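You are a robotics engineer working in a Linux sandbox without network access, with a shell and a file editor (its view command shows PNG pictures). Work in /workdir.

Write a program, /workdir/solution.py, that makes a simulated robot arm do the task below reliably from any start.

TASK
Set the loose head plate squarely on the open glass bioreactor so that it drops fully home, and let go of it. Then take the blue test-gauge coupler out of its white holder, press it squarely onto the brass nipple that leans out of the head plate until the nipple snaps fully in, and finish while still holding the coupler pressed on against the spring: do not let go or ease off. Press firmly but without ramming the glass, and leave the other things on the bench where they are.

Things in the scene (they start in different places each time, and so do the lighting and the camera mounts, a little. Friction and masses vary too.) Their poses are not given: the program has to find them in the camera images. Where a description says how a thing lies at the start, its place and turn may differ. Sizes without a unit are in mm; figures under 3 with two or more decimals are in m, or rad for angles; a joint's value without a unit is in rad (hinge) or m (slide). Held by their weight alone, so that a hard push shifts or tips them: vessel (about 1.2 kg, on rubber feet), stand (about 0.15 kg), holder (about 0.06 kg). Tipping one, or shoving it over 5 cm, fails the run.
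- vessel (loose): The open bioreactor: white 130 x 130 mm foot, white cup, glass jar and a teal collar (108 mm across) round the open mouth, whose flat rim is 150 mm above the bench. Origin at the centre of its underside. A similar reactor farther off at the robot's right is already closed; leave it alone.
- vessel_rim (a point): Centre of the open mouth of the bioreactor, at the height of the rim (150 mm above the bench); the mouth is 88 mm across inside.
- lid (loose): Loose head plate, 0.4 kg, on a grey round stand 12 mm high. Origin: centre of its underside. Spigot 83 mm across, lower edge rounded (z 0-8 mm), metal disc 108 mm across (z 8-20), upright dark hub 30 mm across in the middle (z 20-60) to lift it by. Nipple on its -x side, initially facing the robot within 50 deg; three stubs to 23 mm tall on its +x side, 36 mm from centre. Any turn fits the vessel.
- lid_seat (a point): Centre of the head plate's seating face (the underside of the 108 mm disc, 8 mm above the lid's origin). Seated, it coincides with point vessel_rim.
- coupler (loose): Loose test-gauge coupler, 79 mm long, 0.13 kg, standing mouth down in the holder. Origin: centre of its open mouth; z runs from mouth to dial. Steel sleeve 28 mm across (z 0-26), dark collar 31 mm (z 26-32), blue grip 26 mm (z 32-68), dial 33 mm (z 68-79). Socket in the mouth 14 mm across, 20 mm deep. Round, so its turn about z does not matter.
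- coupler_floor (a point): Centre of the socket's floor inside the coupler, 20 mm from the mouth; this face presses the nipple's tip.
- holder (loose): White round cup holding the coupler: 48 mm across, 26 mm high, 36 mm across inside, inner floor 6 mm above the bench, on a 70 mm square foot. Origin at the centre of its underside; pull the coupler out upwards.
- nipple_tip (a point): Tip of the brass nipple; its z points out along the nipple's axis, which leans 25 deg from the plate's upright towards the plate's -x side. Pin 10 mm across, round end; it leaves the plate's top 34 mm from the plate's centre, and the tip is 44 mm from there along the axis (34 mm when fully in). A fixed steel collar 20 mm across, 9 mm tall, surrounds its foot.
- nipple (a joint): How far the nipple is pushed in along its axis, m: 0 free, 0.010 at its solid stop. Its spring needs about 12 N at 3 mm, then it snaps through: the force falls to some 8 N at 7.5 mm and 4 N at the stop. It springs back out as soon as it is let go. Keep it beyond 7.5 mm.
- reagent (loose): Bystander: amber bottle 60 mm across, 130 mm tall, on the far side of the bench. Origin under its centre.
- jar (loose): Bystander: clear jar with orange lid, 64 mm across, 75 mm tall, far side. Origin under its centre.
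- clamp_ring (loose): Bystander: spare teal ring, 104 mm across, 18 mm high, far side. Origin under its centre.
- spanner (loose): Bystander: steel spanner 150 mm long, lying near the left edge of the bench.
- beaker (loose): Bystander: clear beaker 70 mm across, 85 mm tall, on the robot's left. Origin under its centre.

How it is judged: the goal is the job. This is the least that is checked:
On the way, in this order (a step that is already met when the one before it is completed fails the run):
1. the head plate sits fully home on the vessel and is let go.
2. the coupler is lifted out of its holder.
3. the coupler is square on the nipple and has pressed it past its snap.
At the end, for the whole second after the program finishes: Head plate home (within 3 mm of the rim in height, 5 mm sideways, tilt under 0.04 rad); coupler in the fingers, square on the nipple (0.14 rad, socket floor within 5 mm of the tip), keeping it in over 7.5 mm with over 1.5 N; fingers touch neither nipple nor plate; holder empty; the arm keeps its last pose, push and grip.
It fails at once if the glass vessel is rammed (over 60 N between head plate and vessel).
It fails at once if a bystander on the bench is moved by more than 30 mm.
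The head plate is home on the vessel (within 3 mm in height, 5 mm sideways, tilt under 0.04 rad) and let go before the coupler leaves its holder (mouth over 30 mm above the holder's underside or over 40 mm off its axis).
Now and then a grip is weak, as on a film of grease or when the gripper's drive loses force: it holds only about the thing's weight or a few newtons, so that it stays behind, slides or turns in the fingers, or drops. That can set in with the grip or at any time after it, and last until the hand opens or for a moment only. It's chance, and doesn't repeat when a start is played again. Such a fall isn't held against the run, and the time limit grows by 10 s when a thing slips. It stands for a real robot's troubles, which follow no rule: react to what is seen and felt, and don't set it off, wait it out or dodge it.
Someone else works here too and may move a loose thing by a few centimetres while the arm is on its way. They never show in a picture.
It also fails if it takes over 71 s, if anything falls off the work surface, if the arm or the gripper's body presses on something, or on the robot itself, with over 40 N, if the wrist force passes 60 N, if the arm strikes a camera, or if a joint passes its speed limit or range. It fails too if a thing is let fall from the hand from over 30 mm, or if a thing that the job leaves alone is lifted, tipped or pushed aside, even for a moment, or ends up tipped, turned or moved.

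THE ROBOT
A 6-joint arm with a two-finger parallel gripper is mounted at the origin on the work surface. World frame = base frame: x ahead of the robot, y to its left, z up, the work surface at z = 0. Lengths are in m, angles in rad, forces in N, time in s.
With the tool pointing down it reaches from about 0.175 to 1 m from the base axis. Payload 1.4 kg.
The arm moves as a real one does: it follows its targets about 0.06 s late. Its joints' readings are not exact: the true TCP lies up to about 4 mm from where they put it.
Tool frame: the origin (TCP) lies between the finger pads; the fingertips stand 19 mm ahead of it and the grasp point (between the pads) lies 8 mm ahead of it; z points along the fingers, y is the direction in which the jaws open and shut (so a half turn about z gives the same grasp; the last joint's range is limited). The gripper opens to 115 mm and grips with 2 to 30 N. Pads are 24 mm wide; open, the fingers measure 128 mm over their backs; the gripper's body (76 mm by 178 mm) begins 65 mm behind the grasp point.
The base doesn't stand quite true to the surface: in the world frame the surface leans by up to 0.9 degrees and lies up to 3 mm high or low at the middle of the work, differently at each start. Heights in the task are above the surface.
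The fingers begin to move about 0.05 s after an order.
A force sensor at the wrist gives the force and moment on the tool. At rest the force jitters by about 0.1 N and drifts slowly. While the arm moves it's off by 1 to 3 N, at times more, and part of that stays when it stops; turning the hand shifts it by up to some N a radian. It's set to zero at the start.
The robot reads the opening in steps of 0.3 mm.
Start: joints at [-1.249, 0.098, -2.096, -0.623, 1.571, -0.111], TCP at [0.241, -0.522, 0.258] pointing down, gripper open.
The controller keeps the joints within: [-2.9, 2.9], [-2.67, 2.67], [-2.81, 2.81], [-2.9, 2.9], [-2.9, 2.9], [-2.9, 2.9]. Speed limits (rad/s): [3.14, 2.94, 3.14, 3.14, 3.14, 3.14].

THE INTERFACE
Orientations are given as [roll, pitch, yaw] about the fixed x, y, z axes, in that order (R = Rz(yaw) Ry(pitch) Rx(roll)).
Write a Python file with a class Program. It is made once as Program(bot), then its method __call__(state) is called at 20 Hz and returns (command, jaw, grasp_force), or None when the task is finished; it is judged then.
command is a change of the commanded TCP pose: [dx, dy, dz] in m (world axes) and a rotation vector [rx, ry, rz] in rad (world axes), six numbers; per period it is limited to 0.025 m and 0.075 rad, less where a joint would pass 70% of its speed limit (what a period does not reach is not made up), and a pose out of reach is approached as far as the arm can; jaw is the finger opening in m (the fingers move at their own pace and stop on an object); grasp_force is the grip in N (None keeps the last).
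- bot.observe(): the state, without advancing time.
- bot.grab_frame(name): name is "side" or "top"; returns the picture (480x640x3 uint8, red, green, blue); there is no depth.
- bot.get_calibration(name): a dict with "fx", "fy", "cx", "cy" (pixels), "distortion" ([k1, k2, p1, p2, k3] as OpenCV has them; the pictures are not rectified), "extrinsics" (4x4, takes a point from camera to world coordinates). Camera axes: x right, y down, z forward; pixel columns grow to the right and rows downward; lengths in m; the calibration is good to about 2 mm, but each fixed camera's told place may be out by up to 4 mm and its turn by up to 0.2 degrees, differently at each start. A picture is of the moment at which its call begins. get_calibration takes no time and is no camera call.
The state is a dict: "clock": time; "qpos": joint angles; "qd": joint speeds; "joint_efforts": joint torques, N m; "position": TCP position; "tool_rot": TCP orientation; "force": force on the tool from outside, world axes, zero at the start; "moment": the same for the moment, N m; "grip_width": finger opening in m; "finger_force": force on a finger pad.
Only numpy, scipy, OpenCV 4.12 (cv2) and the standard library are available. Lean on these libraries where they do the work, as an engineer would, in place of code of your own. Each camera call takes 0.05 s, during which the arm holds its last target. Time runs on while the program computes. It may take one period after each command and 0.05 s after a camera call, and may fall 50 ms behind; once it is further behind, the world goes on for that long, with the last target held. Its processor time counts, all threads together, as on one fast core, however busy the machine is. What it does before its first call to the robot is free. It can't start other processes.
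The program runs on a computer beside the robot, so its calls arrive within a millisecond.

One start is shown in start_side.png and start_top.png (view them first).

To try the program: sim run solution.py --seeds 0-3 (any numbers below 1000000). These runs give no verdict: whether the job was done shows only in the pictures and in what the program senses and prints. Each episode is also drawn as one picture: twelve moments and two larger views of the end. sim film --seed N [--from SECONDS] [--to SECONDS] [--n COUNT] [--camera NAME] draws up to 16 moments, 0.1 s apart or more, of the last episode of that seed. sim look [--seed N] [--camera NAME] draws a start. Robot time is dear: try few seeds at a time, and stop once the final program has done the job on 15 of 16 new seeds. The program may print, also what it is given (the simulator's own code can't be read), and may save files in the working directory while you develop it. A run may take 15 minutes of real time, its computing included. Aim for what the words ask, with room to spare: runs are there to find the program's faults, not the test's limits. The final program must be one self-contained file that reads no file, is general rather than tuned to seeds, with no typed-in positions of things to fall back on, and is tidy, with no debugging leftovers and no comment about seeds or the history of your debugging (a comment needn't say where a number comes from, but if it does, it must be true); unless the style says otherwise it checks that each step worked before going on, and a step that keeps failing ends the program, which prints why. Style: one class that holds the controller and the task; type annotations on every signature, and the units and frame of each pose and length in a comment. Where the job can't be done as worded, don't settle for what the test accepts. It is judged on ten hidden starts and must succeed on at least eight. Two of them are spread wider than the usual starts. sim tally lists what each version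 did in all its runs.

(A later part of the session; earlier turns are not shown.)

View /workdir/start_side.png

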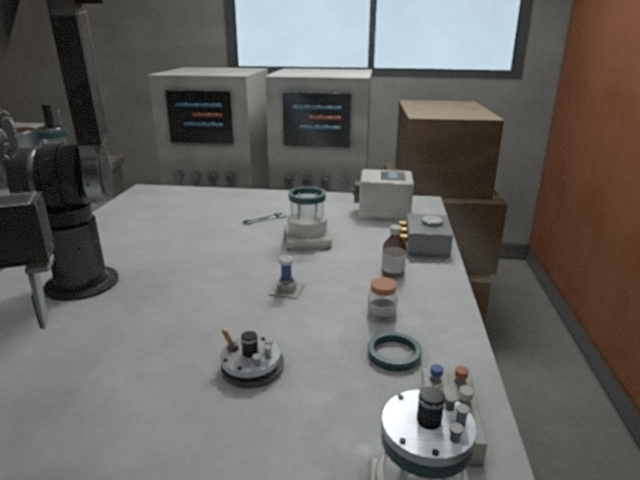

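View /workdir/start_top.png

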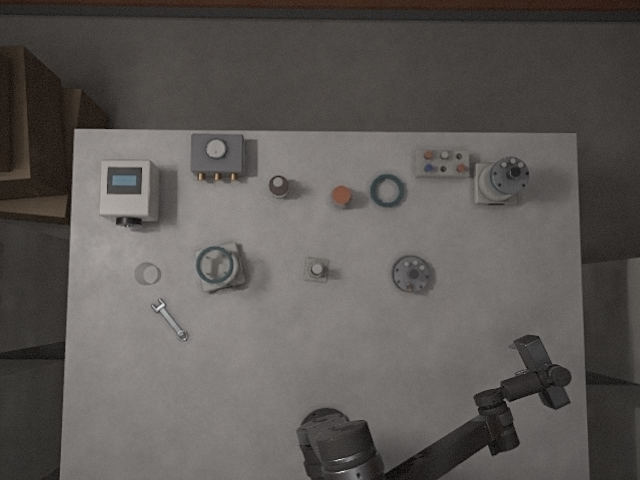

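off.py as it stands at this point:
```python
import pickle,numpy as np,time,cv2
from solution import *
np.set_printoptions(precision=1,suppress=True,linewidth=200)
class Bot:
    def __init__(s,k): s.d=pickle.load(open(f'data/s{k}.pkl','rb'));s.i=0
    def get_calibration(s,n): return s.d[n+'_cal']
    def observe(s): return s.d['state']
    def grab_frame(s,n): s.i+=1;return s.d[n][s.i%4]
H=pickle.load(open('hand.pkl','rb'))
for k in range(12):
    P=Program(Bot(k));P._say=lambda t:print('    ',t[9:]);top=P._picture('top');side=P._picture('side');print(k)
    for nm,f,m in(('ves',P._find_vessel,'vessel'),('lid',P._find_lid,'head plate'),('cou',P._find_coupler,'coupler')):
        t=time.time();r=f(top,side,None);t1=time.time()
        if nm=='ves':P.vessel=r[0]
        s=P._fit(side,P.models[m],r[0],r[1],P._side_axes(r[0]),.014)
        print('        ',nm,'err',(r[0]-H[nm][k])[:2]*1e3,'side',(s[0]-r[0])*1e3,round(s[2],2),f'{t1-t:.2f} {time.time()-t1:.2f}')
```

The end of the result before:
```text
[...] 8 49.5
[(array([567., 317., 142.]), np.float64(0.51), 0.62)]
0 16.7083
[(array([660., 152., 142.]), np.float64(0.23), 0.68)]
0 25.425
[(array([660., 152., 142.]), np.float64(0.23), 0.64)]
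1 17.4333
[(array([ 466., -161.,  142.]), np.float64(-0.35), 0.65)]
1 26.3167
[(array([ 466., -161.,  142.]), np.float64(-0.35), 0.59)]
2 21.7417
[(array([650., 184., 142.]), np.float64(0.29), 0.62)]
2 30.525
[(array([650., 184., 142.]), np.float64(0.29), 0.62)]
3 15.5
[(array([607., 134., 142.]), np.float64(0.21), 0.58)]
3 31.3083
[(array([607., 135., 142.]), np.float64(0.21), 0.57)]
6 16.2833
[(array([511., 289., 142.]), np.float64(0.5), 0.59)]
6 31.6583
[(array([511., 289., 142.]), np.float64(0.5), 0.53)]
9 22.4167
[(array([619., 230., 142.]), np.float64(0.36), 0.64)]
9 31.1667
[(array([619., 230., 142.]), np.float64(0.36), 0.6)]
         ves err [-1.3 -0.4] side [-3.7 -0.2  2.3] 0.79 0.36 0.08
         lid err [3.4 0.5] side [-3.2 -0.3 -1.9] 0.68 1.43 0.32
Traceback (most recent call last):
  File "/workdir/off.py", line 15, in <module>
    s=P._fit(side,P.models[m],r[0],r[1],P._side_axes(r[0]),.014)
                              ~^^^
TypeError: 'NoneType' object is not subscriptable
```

```bash
cd /workdir; sed -i "s/P._find_coupler/P._find_standing/" off.py; OMP_NUM_THREADS=1 python3 off.py | grep -v '^[0-9]' | cut -c9-30 | paste - - -; sim run solution.py --seeds 109-116 | grep -v drawn
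```

```text
 ves err [-1.3 -0.4] s	 lid err [3.4 0.5] sid	 cou err [-0.9 -0.7] s
 ves err [0.2 2.2] sid	 lid err [-1.5  4.1] s	 cou err [ 2.8 -0.3] s
 ves err [-1.7 -0.3] s	 lid err [ 0.8 -0.5] s	 cou err [2.4 1.1] sid
 ves err [-0.5  0.3] s	 lid err [-0.1 -1.1] s	 cou err [ 1.6 -0.2] s
 ves err [ 0.9 -0.7] s	 lid err [2.  3.6] sid	 cou err [-0.2  0.9] s
 ves err [1.1 3.5] sid	 lid err [-1.8  0.1] s	 cou err [ 0.7 -0.8] s
 ves err [0.3 0. ] sid	 lid err [ 1.9 -1.8] s	 cou err [ 1.8 -0.9] s
 ves err [0.5 0.4] sid	 lid err [1.7 0. ] sid	 cou err [0.9 1. ] sid
 ves err [-0.3  1.3] s	 lid err [-2.9 -1.9] s	 cou err [ 3.2 -0.4] s
 ves err [-2.2  0.3] s	 lid err [-1.3  1.3] s	 cou err [ 1.3 -0.1] s
 ves err [-0.1  1.5] s	 lid err [0.3 4.1] sid	 cou err [ 2.  -0.3] s
 ves err [ 0.7 -1.7] s	 lid err [3.3 3.2] sid	 cou err [-0.6 -0.9] s
seed 109: ran (40.95 s, 1.55 s of it while the program computed)
  peaks (forces smoothed over 0.04 s; joint_speed as a share of its limit): {'wrist_N': 15.45, 'joint_speed': 0.41}
  printed:
     14.7 s  the head plate did not drop into the mouth
     24.7 s  head plate is home
     39.6 s  gave 0.0 mm sideways, went 10.7 mm under load, stopped 32.1 mm past the tip at 16.1 N
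     39.6 s  coupler is pressed on and held
seed 110: ran (36.23 s, 2.43 s of it while the program computed)
  peaks (forces smoothed over 0.04 s; joint_speed as a share of its limit): {'wrist_N': 15.25, 'joint_speed': 0.36}
  printed:
     19.0 s  head plate is home
     34.9 s  gave 0.5 mm sideways, went 10.5 mm under load, stopped 33.0 mm past the tip at 15.8 N
     34.9 s  coupler is pressed on and held
seed 111: ran (34.98 s, 2.13 s of it while the program computed)
  peaks (forces smoothed over 0.04 s; joint_speed as a share of its limit): {'wrist_N': 15.77, 'joint_speed': 0.33}
  printed:
     18.6 s  head plate is home
     33.7 s  gave 0.0 mm sideways, went 11.0 mm under load, stopped 32.5 mm past the tip at 15.9 N
     33.7 s  coupler is pressed on and held
seed 112: ran (35.15 s, 1.6 s of it while the program computed)
  peaks (forces smoothed over 0.04 s; joint_speed as a share of its limit): {'wrist_N': 16.32, 'joint_speed': 0.42}
  printed:
     18.7 s  head plate is home
     33.9 s  gave 0.0 mm sideways, went 11.0 mm under load, stopped 32.3 mm past the tip at 16.1 N
     33.9 s  coupler is pressed on and held
seed 113: ran (34.45 s, 1.7 s of it while the program computed)
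  peaks (forces smoothed over 0.04 s; joint_speed as a share of its limit): {'wrist_N': 14.81, 'joint_speed': 0.5}
  printed:
     18.7 s  head plate is home
     33.1 s  gave 0.0 mm sideways, went 11.0 mm under load, stopped 31.6 mm past the tip at 15.9 N
     33.1 s  coupler is pressed on and held
seed 114: ran (40.35 s, 2.15 s of it while the program computed)
  peaks (forces smoothed over 0.04 s; joint_speed as a share of its limit): {'wrist_N': 14.92, 'joint_speed': 0.5}
  printed:
     14.1 s  the head plate did not drop into the mouth
     24.3 s  head plate is home
     39.0 s  gave 0.0 mm sideways, went 11.1 mm under load, stopped 32.4 mm past the tip at 16.0 N
     39.0 s  coupler is pressed on and held
seed 115: ran (40.41 s, 1.51 s of it while the program computed)
  peaks (forces smoothed over 0.04 s; joint_speed as a share of its limit): {'wrist_N': 15.59, 'joint_speed': 0.42}
  printed:
     14.2 s  the head plate did not drop into the mouth
     23.9 s  head plate is home
     39.1 s  gave 0.0 mm sideways, went 11.1 mm under load, stopped 32.1 mm past the tip at 16.4 N
     39.1 s  coupler is pressed on and held
seed 116: ran (35.57 s, 2.62 s of it while the program computed)
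  peaks (forces smoothed over 0.04 s; joint_speed as a share of its limit): {'wrist_N': 15.14, 'joint_speed': 0.39}
  printed:
     18.7 s  head plate is home
     34.3 s  gave 0.0 mm sideways, went 14.8 mm under load, stopped 37.6 mm past the tip at 16.1 N
     34.3 s  coupler is pressed on and held
8 run
```

```bash
cd /workdir; sim run solution.py --seeds 117-120; sim tally | tail -20
```

```bash
cd /workdir; cat solution.py
```

```text
seed 117: ran (37.72 s, 1.97 s of it while the program computed)
  peaks (forces smoothed over 0.04 s; joint_speed as a share of its limit): {'wrist_N': 15.43, 'joint_speed': 0.33}; upsets: ['vessel was moved 29 mm at 11.0 s']
  printed:
     11.7 s  the head plate did not drop into the mouth
     21.3 s  head plate is home
     36.4 s  gave 0.0 mm sideways, went 11.0 mm under load, stopped 32.7 mm past the tip at 16.7 N
     36.4 s  coupler is pressed on and held
seed 118: ran (41.75 s, 2.5 s of it while the program computed)
  peaks (forces smoothed over 0.04 s; joint_speed as a share of its limit): {'wrist_N': 16.62, 'joint_speed': 0.46}; upsets: ['vessel was moved 15 mm at 12.9 s']
  printed:
     15.8 s  the head plate did not drop into the mouth
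     26.2 s  head plate is home
     40.5 s  gave 0.0 mm sideways, went 10.8 mm under load, stopped 31.6 mm past the tip at 16.6 N
     40.5 s  coupler is pressed on and held
seed 119: ran (41.79 s, 1.99 s of it while the program computed)
  peaks (forces smoothed over 0.04 s; joint_speed as a share of its limit): {'wrist_N': 16.23, 'joint_speed': 0.42}; upsets: ['vessel was moved 27 mm at 12.7 s']
  printed:
     15.2 s  the head plate did not drop into the mouth
     25.8 s  head plate is home
     40.5 s  gave 0.0 mm sideways, went 10.9 mm under load, stopped 32.3 mm past the tip at 16.0 N
     40.5 s  coupler is pressed on and held
seed 120: ran (34.54 s, 1.64 s of it while the program computed)
  peaks (forces smoothed over 0.04 s; joint_speed as a share of its limit): {'wrist_N': 15.7, 'joint_speed': 0.41}
  printed:
     18.3 s  head plate is home
     33.2 s  gave 0.0 mm sideways, went 11.0 mm under load, stopped 31.5 mm past the tip at 16.5 N
     33.2 s  coupler is pressed on and held
seed 117 drawn, picture: /workdir/pics/film_60_117.png
seed 118 drawn, picture: /workdir/pics/film_60_118.png
seed 119 drawn, picture: /workdir/pics/film_60_119.png
seed 120 drawn, picture: /workdir/pics/film_60_120.png
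4 run
versions 1-6: 22 runs
version 7, dev.py: 5 runs, on seeds 2-3,6,9; peak wrist force 16 N, highest fall 0 mm, largest shift of a thing to be left alone 0 mm
version 8, dev.py: 1 runs, on seeds 7; peak wrist force 58 N, highest fall 158 mm, largest shift of a thing to be left alone 0 mm
version 9, drop.py: 2 runs, on seeds 8,10; peak wrist force 39 N, highest fall 108 mm, largest shift of a thing to be left alone 0 mm
version 10, dev.py: 1 runs, on seeds 7; peak wrist force 10 N, highest fall 186 mm, largest shift of a thing to be left alone 0 mm
version 11, dev.py: 1 runs, on seeds 11; peak wrist force 18 N, highest fall 149 mm, largest shift of a thing to be left alone 0 mm
version 12, dev.py: 1 runs, on seeds 8; peak wrist force 15 N, highest fall 0 mm, largest shift of a thing to be left alone 0 mm
version 13, dev.py: 1 runs, on seeds 7; peak wrist force 30 N, highest fall 187 mm, largest shift of a thing to be left alone 0 mm
version 14, dev.py: 2 runs, on seeds 5,10; peak wrist force 17 N, highest fall 3 mm, largest shift of a thing to be left alone 0 mm
version 15, dev.py: 1 runs, on seeds 4; peak wrist force 24 N, highest fall 0 mm, largest shift of a thing to be left alone 0 mm
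version 16, solution.py: 10 runs, on seeds 100-109; peak wrist force 17 N, highest fall 0 mm, largest shift of a thing to be left alone 0 mm
version 17, dev.py: 1 runs, on seeds 109; peak wrist force 7 N, highest fall 0 mm, largest shift of a thing to be left alone 0 mm
version 18, solution.py as it stands: 12 runs, on seeds 109-120; peak wrist force 17 N, highest fall 0 mm, largest shift of a thing to be left alone 0 mm
```

```text
"""Seat the head plate on the bioreactor, then press the gauge coupler onto its nipple.

Things are found by matching drawn models to the pictures. The top camera gives
their places, measured against the gripper in the same picture so that camera and
arm errors cancel. The side camera gives rough heights, and touch gives exact ones.

Units: m, rad, N, s, except that models are written in mm.
Frames: "world" is the base frame as the joints report it. "Hand" has its origin at
the TCP, z from the fingers up to the wrist and y along the jaws. A thing's own frame
is the one the task names; the vessel's is put at the centre of its rim.
"""
from __future__ import annotations

from typing import Any, Callable, Generator, Sequence

import cv2
import numpy as np
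from scipy import ndimage
from scipy.optimize import least_squares
from scipy.spatial.transform import Rotation

Array = np.ndarray
View = tuple[Array, dict]                # picture, calibration
Prism = tuple[int, int, int, Array]      # drawing layer, side label, cap label, both outlines (m, own frame)
Model = list[Prism]
Fit = tuple[Array, Rotation, float]      # origin (m, world), turn (world), how well it matches
Command = tuple[Array, float, float]     # pose change (m, rad, world), jaw opening (m), grip (N)
Steps = Generator[Command, None, Any]

X, Y, Z = np.eye(3)
PERIOD = 0.05                            # s
MINIMUM_JERK = (6, -15, 10, 0, 0, 0)     # share of a move done, as a polynomial in its phase
UNSEEN = 255                             # label of a region that a match leaves out
SEARCH_AREA = ((0.20, 0.85), (-0.48, 0.52))  # m, world x and y

# Sizes of the things, m, each in its own frame.
RIM_HEIGHT = 0.150                       # above the bench
STAND_HEIGHT = 0.012                     # above the bench
HOLDER_RIM, HOLDER_FLOOR = 0.026, 0.006  # above the bench
VESSEL_RADIUS = 0.055
SEAT, PLATE_TOP, HUB_TOP = 0.008, 0.020, 0.060
LEAN = np.radians(25.0)
NIPPLE_AXIS = np.array([-np.sin(LEAN), 0.0, np.cos(LEAN)])
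NIPPLE_FOOT = np.array([-0.034, 0.0, PLATE_TOP])
NIPPLE_TIP = NIPPLE_FOOT + 0.044 * NIPPLE_AXIS
STROKE = 0.010
COUPLER_LENGTH, SOCKET_DEPTH, BLUE_MIDDLE = 0.079, 0.020, 0.050
LYING_HEIGHT = 0.016                     # of a fallen coupler's axis above the bench

# The hand.
FINGERTIP = 0.019                        # m ahead of the TCP
BODY_OUTLINE = (((-0.022, -0.089), (0.022, 0.089)),  # m, least and greatest hand x and y of the body
                ((-0.055, -0.020), (0.022, 0.020)))  # and of its bracket
COLLAR_GRASP = (HOLDER_RIM - HOLDER_FLOOR + FINGERTIP) * Z  # m, the TCP in the coupler's frame
TWIST_RANGE = (-2.8, 2.5)                # rad, hand yaw from facing outwards that the last joint allows
GRIP = 30.0                              # N
HELD_WIDTH = (0.023, 0.034)              # m, opening on the hub or the coupler
PRESS = 17.0                             # N along the nipple, well over its spring's peak
TRAVEL_HEIGHT = 0.265                    # m, world z of the TCP
LAST_REGRIP = 46.0                       # s, after which a fresh grip might not finish in time


class Program:
    """The controller and the task, which runs as a generator of commands."""

    def __init__(self, bot: Any) -> None:
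        cv2.setNumThreads(1)
        self.bot = bot
        self.models = self._build_models()
        self.cameras = {name: bot.get_calibration(name) for name in ("top", "side")}
        self.state = bot.observe()
        self.target, self.target_turn = self._hand()  # commanded hand pose (m, world)
        self.jaw = 0.070                              # m
        self.offset: Array | None = None              # top camera's view minus world (m)
        self.vessel_offset = self.offset              # the same, as measured beside the vessel (m)
        self.vessel = np.zeros(3)                     # centre of the rim (m, world)
        self.lid = np.zeros(3)                        # origin of the head plate (m, world)
        self.lid_turn = Rotation.identity()           # world
        self.coupler = np.zeros(3)                    # its mouth in the holder (m, world)
        self.holder_turn = Rotation.identity()        # of the hand at the holder (world)
        self.hang = 0.0                               # from the TCP down to the held plate's origin (m)
        self.grasp = COLLAR_GRASP                     # TCP in the held coupler's frame (m)
        self.grasp_turn = Rotation.identity()         # hand in the held coupler's frame
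        self.disturbed = False                        # whether the coupler may be out of its holder
        self.last_held = self.target                  # TCP when last holding something (m, world)
        self.steps = self._task()

    def __call__(self, state: dict) -> Command | None:
        self.state = state
        if self.jaw == 0.0 and self._holding():
            self.last_held = self._hand()[0]
        try:
            return next(self.steps, None)
        except RuntimeError as reason:
            self._say(f"giving up: {reason}")
            return None

    def _say(self, text: str) -> None:
        print(f"{self.state['clock']:5.1f} s  {text}")

    # ------------------------------------------------------------------ task

    def _task(self) -> Steps:
        top, side = self._picture("top"), self._picture("side")
        self.vessel = self._require(self._find_vessel(top, side, None), "the vessel")[0]
        self.lid, self.lid_turn, _ = self._require(self._find_lid(top, side, None), "the head plate")
        self.coupler = self._require(self._find_standing(top, side, None), "the coupler")[0]

        for _ in range(5):
            if (yield from self._pick_lid()) and (yield from self._lower_lid()) and (yield from self._release_lid()):
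                break
        else:
            raise RuntimeError("the head plate would not go home")
        self._say("head plate is home")

        for _ in range(5):
            if (yield from self._pick_coupler()) and (yield from self._press_coupler()):
                self._say("coupler is pressed on and held")
                return
            if self.jaw == 0.0 and self._holding():
                if not self._upright(self.grasp_turn):
                    break
                yield from self._return_coupler()
        raise RuntimeError("the coupler would not go onto the nipple")

    @staticmethod
    def _require(fit: Fit | None, name: str) -> Fit:
        if fit is None:
            raise RuntimeError(f"cannot see {name}")
        return fit

    def _failed(self, why: str) -> bool:
        self._say(why)
        return False

    def _pick_lid(self) -> Steps:
        """Lift the head plate by its hub from wherever it lies; True if it is held."""
        self.jaw = 0.070
        self.lid, self.lid_turn, moved = yield from self._inspect("head plate", self.lid, 0.105)
        grasp = self.lid + (PLATE_TOP + 0.014 + FINGERTIP) * Z
        yield from self._move(grasp + 0.045 * Z, self.lid_turn)
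        if moved():
            return self._failed("the head plate has been moved")
        if not (yield from self._approach(grasp, self.lid_turn)):
            return self._failed("the fingers landed on something beside the hub")
        if moved():
            return self._failed("the head plate has been moved")
        yield from self._set_jaw(0.0)
        if not self._holding():
            return self._failed("the fingers missed the hub")
        self.hang = self._hand()[0][2] - self.lid[2]
        yield from self._rise()
        return self._holding() or self._failed("the head plate slipped out")

    def _lower_lid(self) -> Steps:
        """Lower the held plate into the vessel's mouth; False if it falls on the way."""
        stuck_at = None
        for _ in range(4):
            yield from self._stand_off(self.vessel, 0.130)
            if not self._holding():
                break
            self.vessel, _, moved = yield from self._inspect("vessel", self.vessel, 0.130)
            home, turn = self.vessel + (self.hang - SEAT) * Z, self._seating_turn()
            yield from self._move(home + 0.040 * Z, turn)
            if self._holding() and not moved():
                yield from self._approach(home + 0.034 * Z, turn)
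                yield from self._push(-Z, self._force(), 6.0, 0.055, 0.025)
                high = (self._hand()[0] - home)[2] > 0.0045
                # Stopping high twice at the same place means that the plate hangs low in the fingers.
                again = stuck_at is not None and np.linalg.norm(stuck_at - self.vessel) < 0.005
                if self._holding() and (again or not high):
                    return True
                stuck_at = self.vessel
            if not self._holding():
                break
            self._say("the head plate did not drop into the mouth")
        else:
            raise RuntimeError("the head plate does not go into the mouth")
        self.lid = self.last_held * (X + Y)
        return self._failed("the head plate fell")

    def _seating_turn(self) -> Rotation:
        """The plate's turn (world): nipple towards the robot, or to the side where the elbow cannot fold that far."""
        aside = np.interp(np.hypot(*self.vessel[:2]), (0.40, 0.58), (1.4, 0.0))
        return self._facing(self.vessel) * self._yaw(-np.copysign(aside, self.vessel[1]))

    def _release_lid(self) -> Steps:
        """Let go, feel the height of the plate's top and look at it; True if it is home."""
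        yield from self._set_jaw(0.044)
        touch = yield from self._touch(0.035)
        self.lid, self.lid_turn, _ = yield from self._inspect("head plate", self.vessel - SEAT * Z, 0.105)
        if touch is None or abs(self.lid[2] + SEAT - self.vessel[2]) > 0.004:
            return self._failed("the head plate is not home")
        self.lid = self._on_sight_line(self.lid, touch[2] - FINGERTIP - PLATE_TOP)
        self.vessel, self.vessel_offset = self.lid + SEAT * Z, self.offset
        return True

    def _pick_coupler(self) -> Steps:
        """Lift the coupler from its holder, or from the bench if it has fallen; True if it is held."""
        self.jaw = 0.060
        origin, turn, moved = yield from self._inspect("coupler", self.coupler, 0.300 if self.disturbed else 0.075)
        grip = self._grip_standing if self._upright(turn) else self._grip_lying
        gripped = yield from grip(origin, turn, moved)
        if gripped:
            self.disturbed = True
        else:
            yield from self._set_jaw(0.060)
        yield from self._rise()
        if not self._upright(turn):
            yield from self._move(self.target, self._facing(self.target))
        return gripped and (self._holding() or self._failed("the coupler slipped out"))

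    def _grip_standing(self, origin: Array, _: Rotation, moved: Callable[[], bool]) -> Steps:
        """Grip the coupler at origin (m, world) by its collar, fingertips on the holder, dial behind the pads."""
        self.coupler = origin
        turn = max((self._facing(origin) * self._yaw(a) for a in (0.0, 0.5, -0.5, 1.0, -1.0, 1.5)),
                   key=lambda turn: min(self._clearance(origin, turn), 0.050))
        self.grasp, self.grasp_turn, self.holder_turn = COLLAR_GRASP, Rotation.identity(), turn
        place = origin + COLLAR_GRASP
        yield from self._move(place + 0.088 * Z, turn)
        if moved():
            return self._failed("the coupler has been moved")
        if not (yield from self._approach(place + 0.014 * Z, turn)):
            return self._failed("the fingers landed on the coupler")
        if moved():
            return self._failed("the coupler has been moved")
        self.jaw = 0.039
        touch = yield from self._touch(0.027)
        if touch is None or moved():
            return self._failed("the fingers did not find the holder")
        self.coupler = origin + (touch - place) * Z
        yield from self._set_jaw(0.0)
        return self._holding() or self._failed("the fingers missed the coupler")

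    def _grip_lying(self, origin: Array, turn: Rotation, moved: Callable[[], bool]) -> Steps:
        """Grip the fallen coupler, at a pose (m, world), across its blue grip, fingertips on the bench."""
        self._say("the coupler lies on the bench")
        self.grasp = np.array([FINGERTIP - LYING_HEIGHT, 0.0, BLUE_MIDDLE])
        self.grasp_turn = Rotation.from_rotvec(np.pi / 2 * Y)
        place = origin + turn.apply(self.grasp)
        facing = self._facing(place)
        twist = (facing.inv() * turn * self.grasp_turn).as_rotvec()[2]
        turn = facing * self._yaw(np.clip(twist, *TWIST_RANGE))
        if self._clearance(place, turn) < 0.003:
            raise RuntimeError("the coupler lies too close to the vessel")
        yield from self._move(np.append(place[:2], TRAVEL_HEIGHT), facing * self._yaw(twist / 2))
        yield from self._move(place + 0.050 * Z, turn)
        if moved():
            return self._failed("the coupler has moved")
        if not (yield from self._approach(place + 0.014 * Z, turn)):
            return self._failed("the fingers landed on something beside the coupler")
        if (yield from self._touch(0.027, 0.008)) is None:
            return self._failed("the fingers did not reach the bench")
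        yield from self._set_jaw(0.0)
        return self._holding() or self._failed("the fingers missed the coupler")

    def _press_coupler(self) -> Steps:
        """Press the held coupler on until the nipple is at its stop; True if it stays there."""
        missed = False
        for _ in range(5):
            # Wait where the top camera sees the plate past the hand, to learn whether it is still there.
            if self._upright(self.grasp_turn):
                axis, turn, entry = self._entry()
                yield from self._move(entry + 0.030 * axis, turn)
                yield from self._wait(4)
            else:
                yield from self._stand_off(self.lid, 0.125)
            if not self._holding():
                return self._failed("the coupler fell")
            if (yield from self._follow_lid()) > 0.008:
                self._say("the vessel has been moved")
                missed = False
                continue
            if missed and self._upright(self.grasp_turn):
                return self._failed("the coupler does not sit in the fingers as it did")
            axis, turn, entry = self._entry()
            yield from self._move(entry + 0.030 * axis, turn)
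            if (yield from self._approach(entry + 0.009 * axis, turn)) and (yield from self._snap(axis, entry)):
                return True
            missed = True
            yield from self._move(entry + 0.030 * axis, turn, 0.25)
            if not self._holding() and self._upright(self.grasp_turn):
                yield from self._take_off_nipple()
                return self._failed("the coupler slipped out at the nipple")
        return self._failed("the coupler does not go onto the nipple")

    def _take_off_nipple(self) -> Steps:
< truncated lines 288-590 >
... fallen coupler: its blue grip shows from above, with the dark collar and shiny sleeve at one end."""
        grid = self._grid(LYING_HEIGHT, None)
        blue = self._blueness(self._sample(top, grid))
        patch = cv2.GaussianBlur(blue, (0, 0), 4.0) * (np.linalg.norm((grid - self.last_held)[..., :2], axis=-1) < 0.3)
        if patch.max() < 0.10:
            return None
        peak = self._peaks(patch, grid, 1)[0]
        middle = grid[(blue > 0.5 * patch.max()) & (np.linalg.norm(grid - peak, axis=-1) < 0.030)].mean(0)

        def grey(turn: Rotation, along: tuple[float, float], aside: Sequence[float]) -> float:
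            """Mean brightness over a range of z and at some values of y (m, coupler frame)."""
            points = [[(0.0, y, z - BLUE_MIDDLE) for y in aside] for z in np.linspace(*along, 5)]
            return float(self._sample(top, np.array(points) @ turn.as_matrix().T + middle).mean())

        def likeness(turn: Rotation) -> float:
            stripe = grey(turn, (0.004, 0.023), (-0.002, 0.002)) - grey(turn, (0.004, 0.023), (-0.011, 0.011))
            across = (-0.008, 0.0, 0.008)
            collar = grey(turn, (0.069, 0.073), across) - grey(turn, (0.027, 0.031), across)
            outline = grey(turn, (0.036, 0.064), (-0.018, 0.018)) - grey(turn, (0.036, 0.064), (-0.010, 0.010))
            return stripe + collar + outline

        turns = [self._yaw(a) * Rotation.from_rotvec(-np.pi / 2 * Y) for a in np.linspace(-np.pi, np.pi, 72, False)]
        turn = max(turns, key=likeness)
        return self._in_world(middle - turn.apply(BLUE_MIDDLE * Z)), turn, float(patch.max())

    def _find_standing(self, top: View, side: View, near: Array | None) -> Fit | None:
        """The coupler in its holder: a bright dial in a dark outline, pale all round, blue from the side."""
        grid = self._grid(HOLDER_FLOOR + COUPLER_LENGTH, near)
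        response = self._correlate(self._sample(top, grid).mean(-1), (0.014, 0.019, 0.024), (1, 0, 0.6))
        circle = np.array([self._yaw(a).apply(X) for a in np.linspace(-np.pi, np.pi, 24)])
        fits = []
        for dial in self._peaks(response, grid, 6 if near is None else 3):
            origin, turn, score = self._fit(top, self.models["coupler"], dial - COUPLER_LENGTH * Z,
                                            Rotation.identity(), (X, Y), 0.004)
            middle = origin + BLUE_MIDDLE * Z
            close, far = np.median(self._sample(top, middle + np.array([0.025 * circle, 0.055 * circle])), axis=(1, 2))
            colour = self._sample(side, middle + np.array([0.005 * circle, 0.012 * circle]))
            blue = np.percentile(self._blueness(colour), 75)
            fits.append((origin, turn, score + blue + 3.0 * min(close / far - 0.75, 0.0)))
        return self._best(fits, 0.45)

    def _best(self, fits: Sequence[Fit], least: float) -> Fit | None:
        """The best of some fits in the top picture, in the world frame; None if it scores under least."""
        origin, turn, score = max(fits, key=lambda fit: fit[2])
        return (self._in_world(origin), turn, score) if score >= least else None

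    def _in_world(self, seen: Array) -> Array:
        """The world position (m) of a point (m) as the top camera's own calibration places it."""
        return seen if self.offset is None else seen - self.offset

    # ------------------------------------------------------- coarse detection

    @staticmethod
    def _grid(height: float, near: Array | None) -> Array:
        """Points 2.5 mm apart at height (m, world): round near (m, world), or over the whole search area."""
        spans = SEARCH_AREA if near is None else [(centre - 0.10, centre + 0.10) for centre in near[:2]]
        x, y = np.meshgrid(*(np.arange(*span, 0.0025) for span in spans), indexing="ij")
        return np.stack([x, y, np.full_like(x, height)], axis=-1)

    def _sample(self, view: View, grid: Array) -> Array:
        """The picture's colours at a two-dimensional array of points (m, world)."""
        pixels = self._project(view[1], grid).astype(np.float32)
        return cv2.remap(view[0], pixels, None, cv2.INTER_LINEAR, borderMode=cv2.BORDER_REPLICATE)

    @staticmethod
    def _blueness(colours: Array) -> Array:
        return (colours[..., 2] - colours[..., :2].max(-1)) / (colours.mean(-1) + 20.0)

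    @staticmethod
    def _correlate(plan: Array, radii: Sequence[float], levels: Sequence[float]) -> Array:
        """Correlation of a plan with concentric bands of the given outer radii (m) and levels."""
        half = int(radii[-1] / 0.0025)
        radius = 0.0025 * np.hypot(*np.mgrid[-half:half + 1, -half:half + 1])
        bands = np.take(np.float32(levels), np.searchsorted(radii, radius), mode="clip")
        padded = np.pad(plan, half, mode="edge").astype(np.float32)
        padded += np.indices(padded.shape).sum(0) % 2 * 0.3 * padded.std()  # keeps blank areas from scoring
        return cv2.matchTemplate(padded, cv2.GaussianBlur(bands, (0, 0), 0.8), cv2.TM_CCOEFF_NORMED)

    def _peaks(self, response: Array, grid: Array, count: int) -> Array:
        """The grid points (m, world) of the strongest separate responses."""
        peak = response == ndimage.maximum_filter(response, 13)
        return grid[peak][np.argsort(-response[peak])[:count]]

    # --------------------------------------------------------- model matching

    @staticmethod
    def _cylinder(layer: int, side: int, cap: int, base: Sequence[float], length: float,
                  diameter: float, axis: Array = Z) -> Prism:
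        """Sizes in mm, own frame; axis lies in the x-z plane. A negative side label makes a bore."""
        angle = np.linspace(0.0, 2.0 * np.pi, 32, endpoint=False)[:, None]
        ring = np.add(base, (diameter / 2 - 0.3) * (np.cos(angle) * Y + np.sin(angle) * np.cross(Y, axis)))
        return layer, side, cap, np.stack([ring, ring + length * axis]) / 1000.0

    @staticmethod
    def _box(layer: int, side: int, cap: int, low: Sequence[float], high: Sequence[float]) -> Prism:
        """Opposite corners in mm, own frame."""
        corners = [(low[0], low[1]), (high[0], low[1]), (high[0], high[1]), (low[0], high[1])]
        ends = [[(x, y, z) for x, y in corners for _ in range(8)] for z in (low[2], high[2])]
        return layer, side, cap, np.array(ends) / 1000.0

    def _build_models(self) -> dict[str, Model]:
        """The shapes to match (mm, own frames). Faces that share a label share a colour."""
        cylinder, box = self._cylinder, self._box
        foot = 1000.0 * NIPPLE_FOOT
        plate = [cylinder(1, 3, 4, (0, 0, 8), 12, 108),
                 cylinder(3, 5, 5, (0, 0, 20), 32, 30), cylinder(3, 6, 6, (0, 0, 52), 3.5, 30),
                 cylinder(3, 5, 7, (0, 0, 55.5), 4.5, 30),
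                 cylinder(2, 8, 8, foot, 9, 20, NIPPLE_AXIS),
                 cylinder(3, 9, 9, foot + 9 * NIPPLE_AXIS, 33, 10, NIPPLE_AXIS)]
        plate += [cylinder(2, 10, 10, (47 * np.cos(a), 47 * np.sin(a), 20), 3, 7.5)  # bolts
                  for a in (-2.3, -1.5, 1.5, 2.3)]
        plate += [cylinder(3, 11, 12, (36 * np.cos(a), 36 * np.sin(a), 20), height, 14)  # stubs
                  for a, height in ((-0.75, 17), (0.0, 23), (0.75, 17))]
        coupler = [cylinder(2, 1, 1, (0, 0, 20), 6, 28), cylinder(3, 2, 2, (0, 0, 26), 6, 31),
                   cylinder(4, 3, 3, (0, 0, 32), 36, 26), cylinder(5, 4, 5, (0, 0, 68), 11, 33),
                   cylinder(6, 6, 6, (0, 0, 78), 1, 29)]
        holder = [cylinder(0, 7, 8, (0, 0, -2), 22, 48), cylinder(1, 9, 9, (0, 0, 19), 1, 36)]
        return {
            "head plate": plate + [cylinder(0, 1, 2, (0, 0, -12), 12, 116)],
            "seated head plate": plate + [cylinder(0, 1, 1, (0, 0, -8), 16, 108)],
            "vessel": [cylinder(0, 1, 2, (0, 0, -16), 16, 108), cylinder(1, -3, 4, (0, 0, -16), 16, 88)],
            "coupler": coupler + holder,
            "gripper": [box(0, 1, 2, (-20.6, -88.5, 77), (20.6, 88.5, 148)),
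                        box(1, 3, 3, (-19.6, -83, 147.9), (19.6, 0, 148)),
                        box(1, 4, 4, (-19.6, 0, 147.9), (19.6, 83, 148)),
                        cylinder(2, 5, 6, (0, 0, 148), 75, 47.5),
                        box(3, UNSEEN, UNSEEN, (-120, -42, 148), (-5, 42, 223))],
        }

    @staticmethod
    def _project(camera: dict, points: Array) -> Array:
        """Pixels of points (m, world), in an array of any shape."""
        pose = np.asarray(camera["extrinsics"])
        local = (points - pose[:3, 3]) @ pose[:3, :3]
        matrix = np.array([[camera["fx"], 0.0, camera["cx"]], [0.0, camera["fy"], camera["cy"]], Z])
        pixels, _ = cv2.projectPoints(local.reshape(-1, 3), np.zeros(3), np.zeros(3), matrix, camera["distortion"])
        return pixels.reshape(*points.shape[:-1], 2)

    def _draw(self, model: Model, camera: dict, origin: Array, turn: Rotation, corner: Array, size: Array) -> Array:
        """Labels of a model at a pose (m, world) in a window (pixels), four samples to a pixel's side."""
        points = np.array([prism[3] for prism in model]) @ turn.as_matrix().T + origin
        pixels = np.round(((self._project(camera, points) - corner + 0.5) * 4 - 0.5) * 16).astype(np.int32)
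        distance = np.linalg.norm(points[:, 0, :, :2].mean(1) - camera["extrinsics"][:2, 3], axis=1).round(4)
        labels = np.zeros(4 * size[::-1], np.uint8)
        for i in sorted(range(len(model)), key=lambda i: (model[i][0], -distance[i])):
            _, side, cap, _ = model[i]
            if side < 0:
                cv2.fillConvexPoly(labels, pixels[i, 1], -side, shift=4)
                area, through = cv2.intersectConvexConvex(*pixels[i].astype(np.float32))
                if area > 0:
                    cv2.fillConvexPoly(labels, through.astype(np.int32), cap, shift=4)
            else:
                cv2.fillConvexPoly(labels, cv2.convexHull(pixels[i].reshape(-1, 2)), side, shift=4)
                cv2.fillConvexPoly(labels, pixels[i, 1], cap, shift=4)
        return labels

    @staticmethod
    def _edges(image: Array, blur: float) -> Array:
        """Band-pass an image that is first blurred by blur (pixels)."""
        return cv2.GaussianBlur(image, (0, 0), blur) - cv2.GaussianBlur(image, (0, 0), np.hypot(blur, 2.0))

    def _window(self, camera: dict, model: Model, origin: Array, turn: Rotation) -> tuple[Array, Array, Array]:
        """Corner, size (pixels) and mask of the window round a model at a pose (m, world)."""
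        points = np.concatenate([prism[3] for prism in model if prism[1] != UNSEEN]).reshape(-1, 3)
        pixels = self._project(camera, turn.apply(points) + origin)
        corner = np.floor(pixels.min(0) - 5).astype(int)
        size = np.ceil(pixels.max(0) + 5).astype(int) - corner
        labels = self._draw(model, camera, origin, turn, corner, size)[2::4, 2::4]
        return corner, size, ndimage.binary_dilation(labels > 0, iterations=3) & (labels != UNSEEN)

    def _patch(self, image: Array, corner: Array, size: Array) -> Array:
        """The edges in a window (pixels) of a picture."""
        return self._edges(cv2.getRectSubPix(image, tuple(size), tuple(corner + (size - 1) / 2)), 0.5)

    def _faces(self, model: Model, camera: dict, origin: Array, turn: Rotation, corner: Array, size: Array) -> Array:
        """The edges that each label of a model at a pose (m, world) would make in a window (pixels)."""
        solid = [prism for prism in model if prism[1] != UNSEEN]
        count = 1 + max(max(abs(prism[1]), prism[2]) for prism in solid)
        labels = self._draw(solid, camera, origin, turn, corner, size)
        cell = count * np.arange(size.prod()).reshape(size[1], 1, size[0], 1)
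        cover = np.bincount((cell + labels.reshape(size[1], 4, size[0], 4)).ravel(), minlength=count * size.prod())
        return self._edges(cover.reshape(size[1], size[0], count).astype(np.float32), 0.9)[..., 1:]

    def _comparer(self, view: View, model: Model, origin: Array, turn: Rotation) -> Callable[[Array, Rotation], Array]:
        """A function of a pose near this one (m, world): the edges that the best colouring leaves unexplained."""
        corner, size, mask = self._window(view[1], model, origin, turn)
        seen = self._patch(view[0], corner, size)[mask]
        seen /= np.linalg.norm(seen) + 1e-9

        def compare(origin: Array, turn: Rotation) -> Array:
            faces = self._faces(model, view[1], origin, turn, corner, size)[mask]
            colours = np.linalg.solve(faces.T @ faces + np.eye(faces.shape[1]), faces.T @ seen)
            return (seen - faces @ colours).ravel()
        return compare

    def _slide(self, view: View, model: Model, origin: Array, turn: Rotation, axes: Array, reach: float) -> Array:
        """The best origin (m, world), to a pixel, within about reach (m) along two axes (world)."""
        image, camera = view
        corner, size, mask = self._window(camera, model, origin, turn)
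        pixels_per_m = (self._project(camera, origin + 0.001 * axes) - self._project(camera, origin)).T / 0.001
        span = int(np.ceil(reach * np.abs(pixels_per_m).max()))
        seen = self._patch(image, corner - span, size + 2 * span)
        faces = self._faces(model, camera, origin, turn, corner, size) * mask[..., None]
        basis, weight, _ = np.linalg.svd(faces.reshape(-1, faces.shape[-1]), full_matrices=False)
        explained = sum(cv2.matchTemplate(channel, face.reshape(mask.shape), cv2.TM_CCORR) ** 2
                        for face in basis.T[weight > 2.0] for channel in cv2.split(seen))
        total = cv2.matchTemplate((seen ** 2).sum(-1), mask.astype(np.float32), cv2.TM_CCORR)
        best = cv2.minMaxLoc(explained / (total + 1.0))[3]
        return origin + np.linalg.solve(pixels_per_m, np.subtract(best, span)) @ axes

    def _fit(self, view: View, model: Model, origin: Array, turn: Rotation, axes: Sequence[Array],
             reach: float, pivot: Array | None = None) -> Fit:
        """Fit a model's pose (m, world): within reach (m) along two axes, and about pivot if given (world).

        The score is the share of the picture's edges there that the model explains.
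        """
        axes = np.array(axes)
        origin = self._slide(view, model, origin, turn, axes, reach)
        compare = self._comparer(view, model, origin, turn)

        def pose(steps: Array) -> tuple[Array, Rotation]:
            spin = np.zeros(3) if pivot is None else 0.02 * steps[2] * pivot
            return origin + 0.0007 * steps[:2] @ axes, Rotation.from_rotvec(spin) * turn

        def residual(steps: Array) -> Array:
            return compare(*pose(steps))

        def slope(steps: Array) -> Array:
            return np.array([residual(steps + unit) - residual(steps - unit) for unit in np.eye(len(steps))]).T / 2

        result = least_squares(residual, np.zeros(2 if pivot is None else 3), slope, method="lm", max_nfev=6, ftol=1e-3)
        return *pose(result.x), 1.0 - 2.0 * result.cost
```

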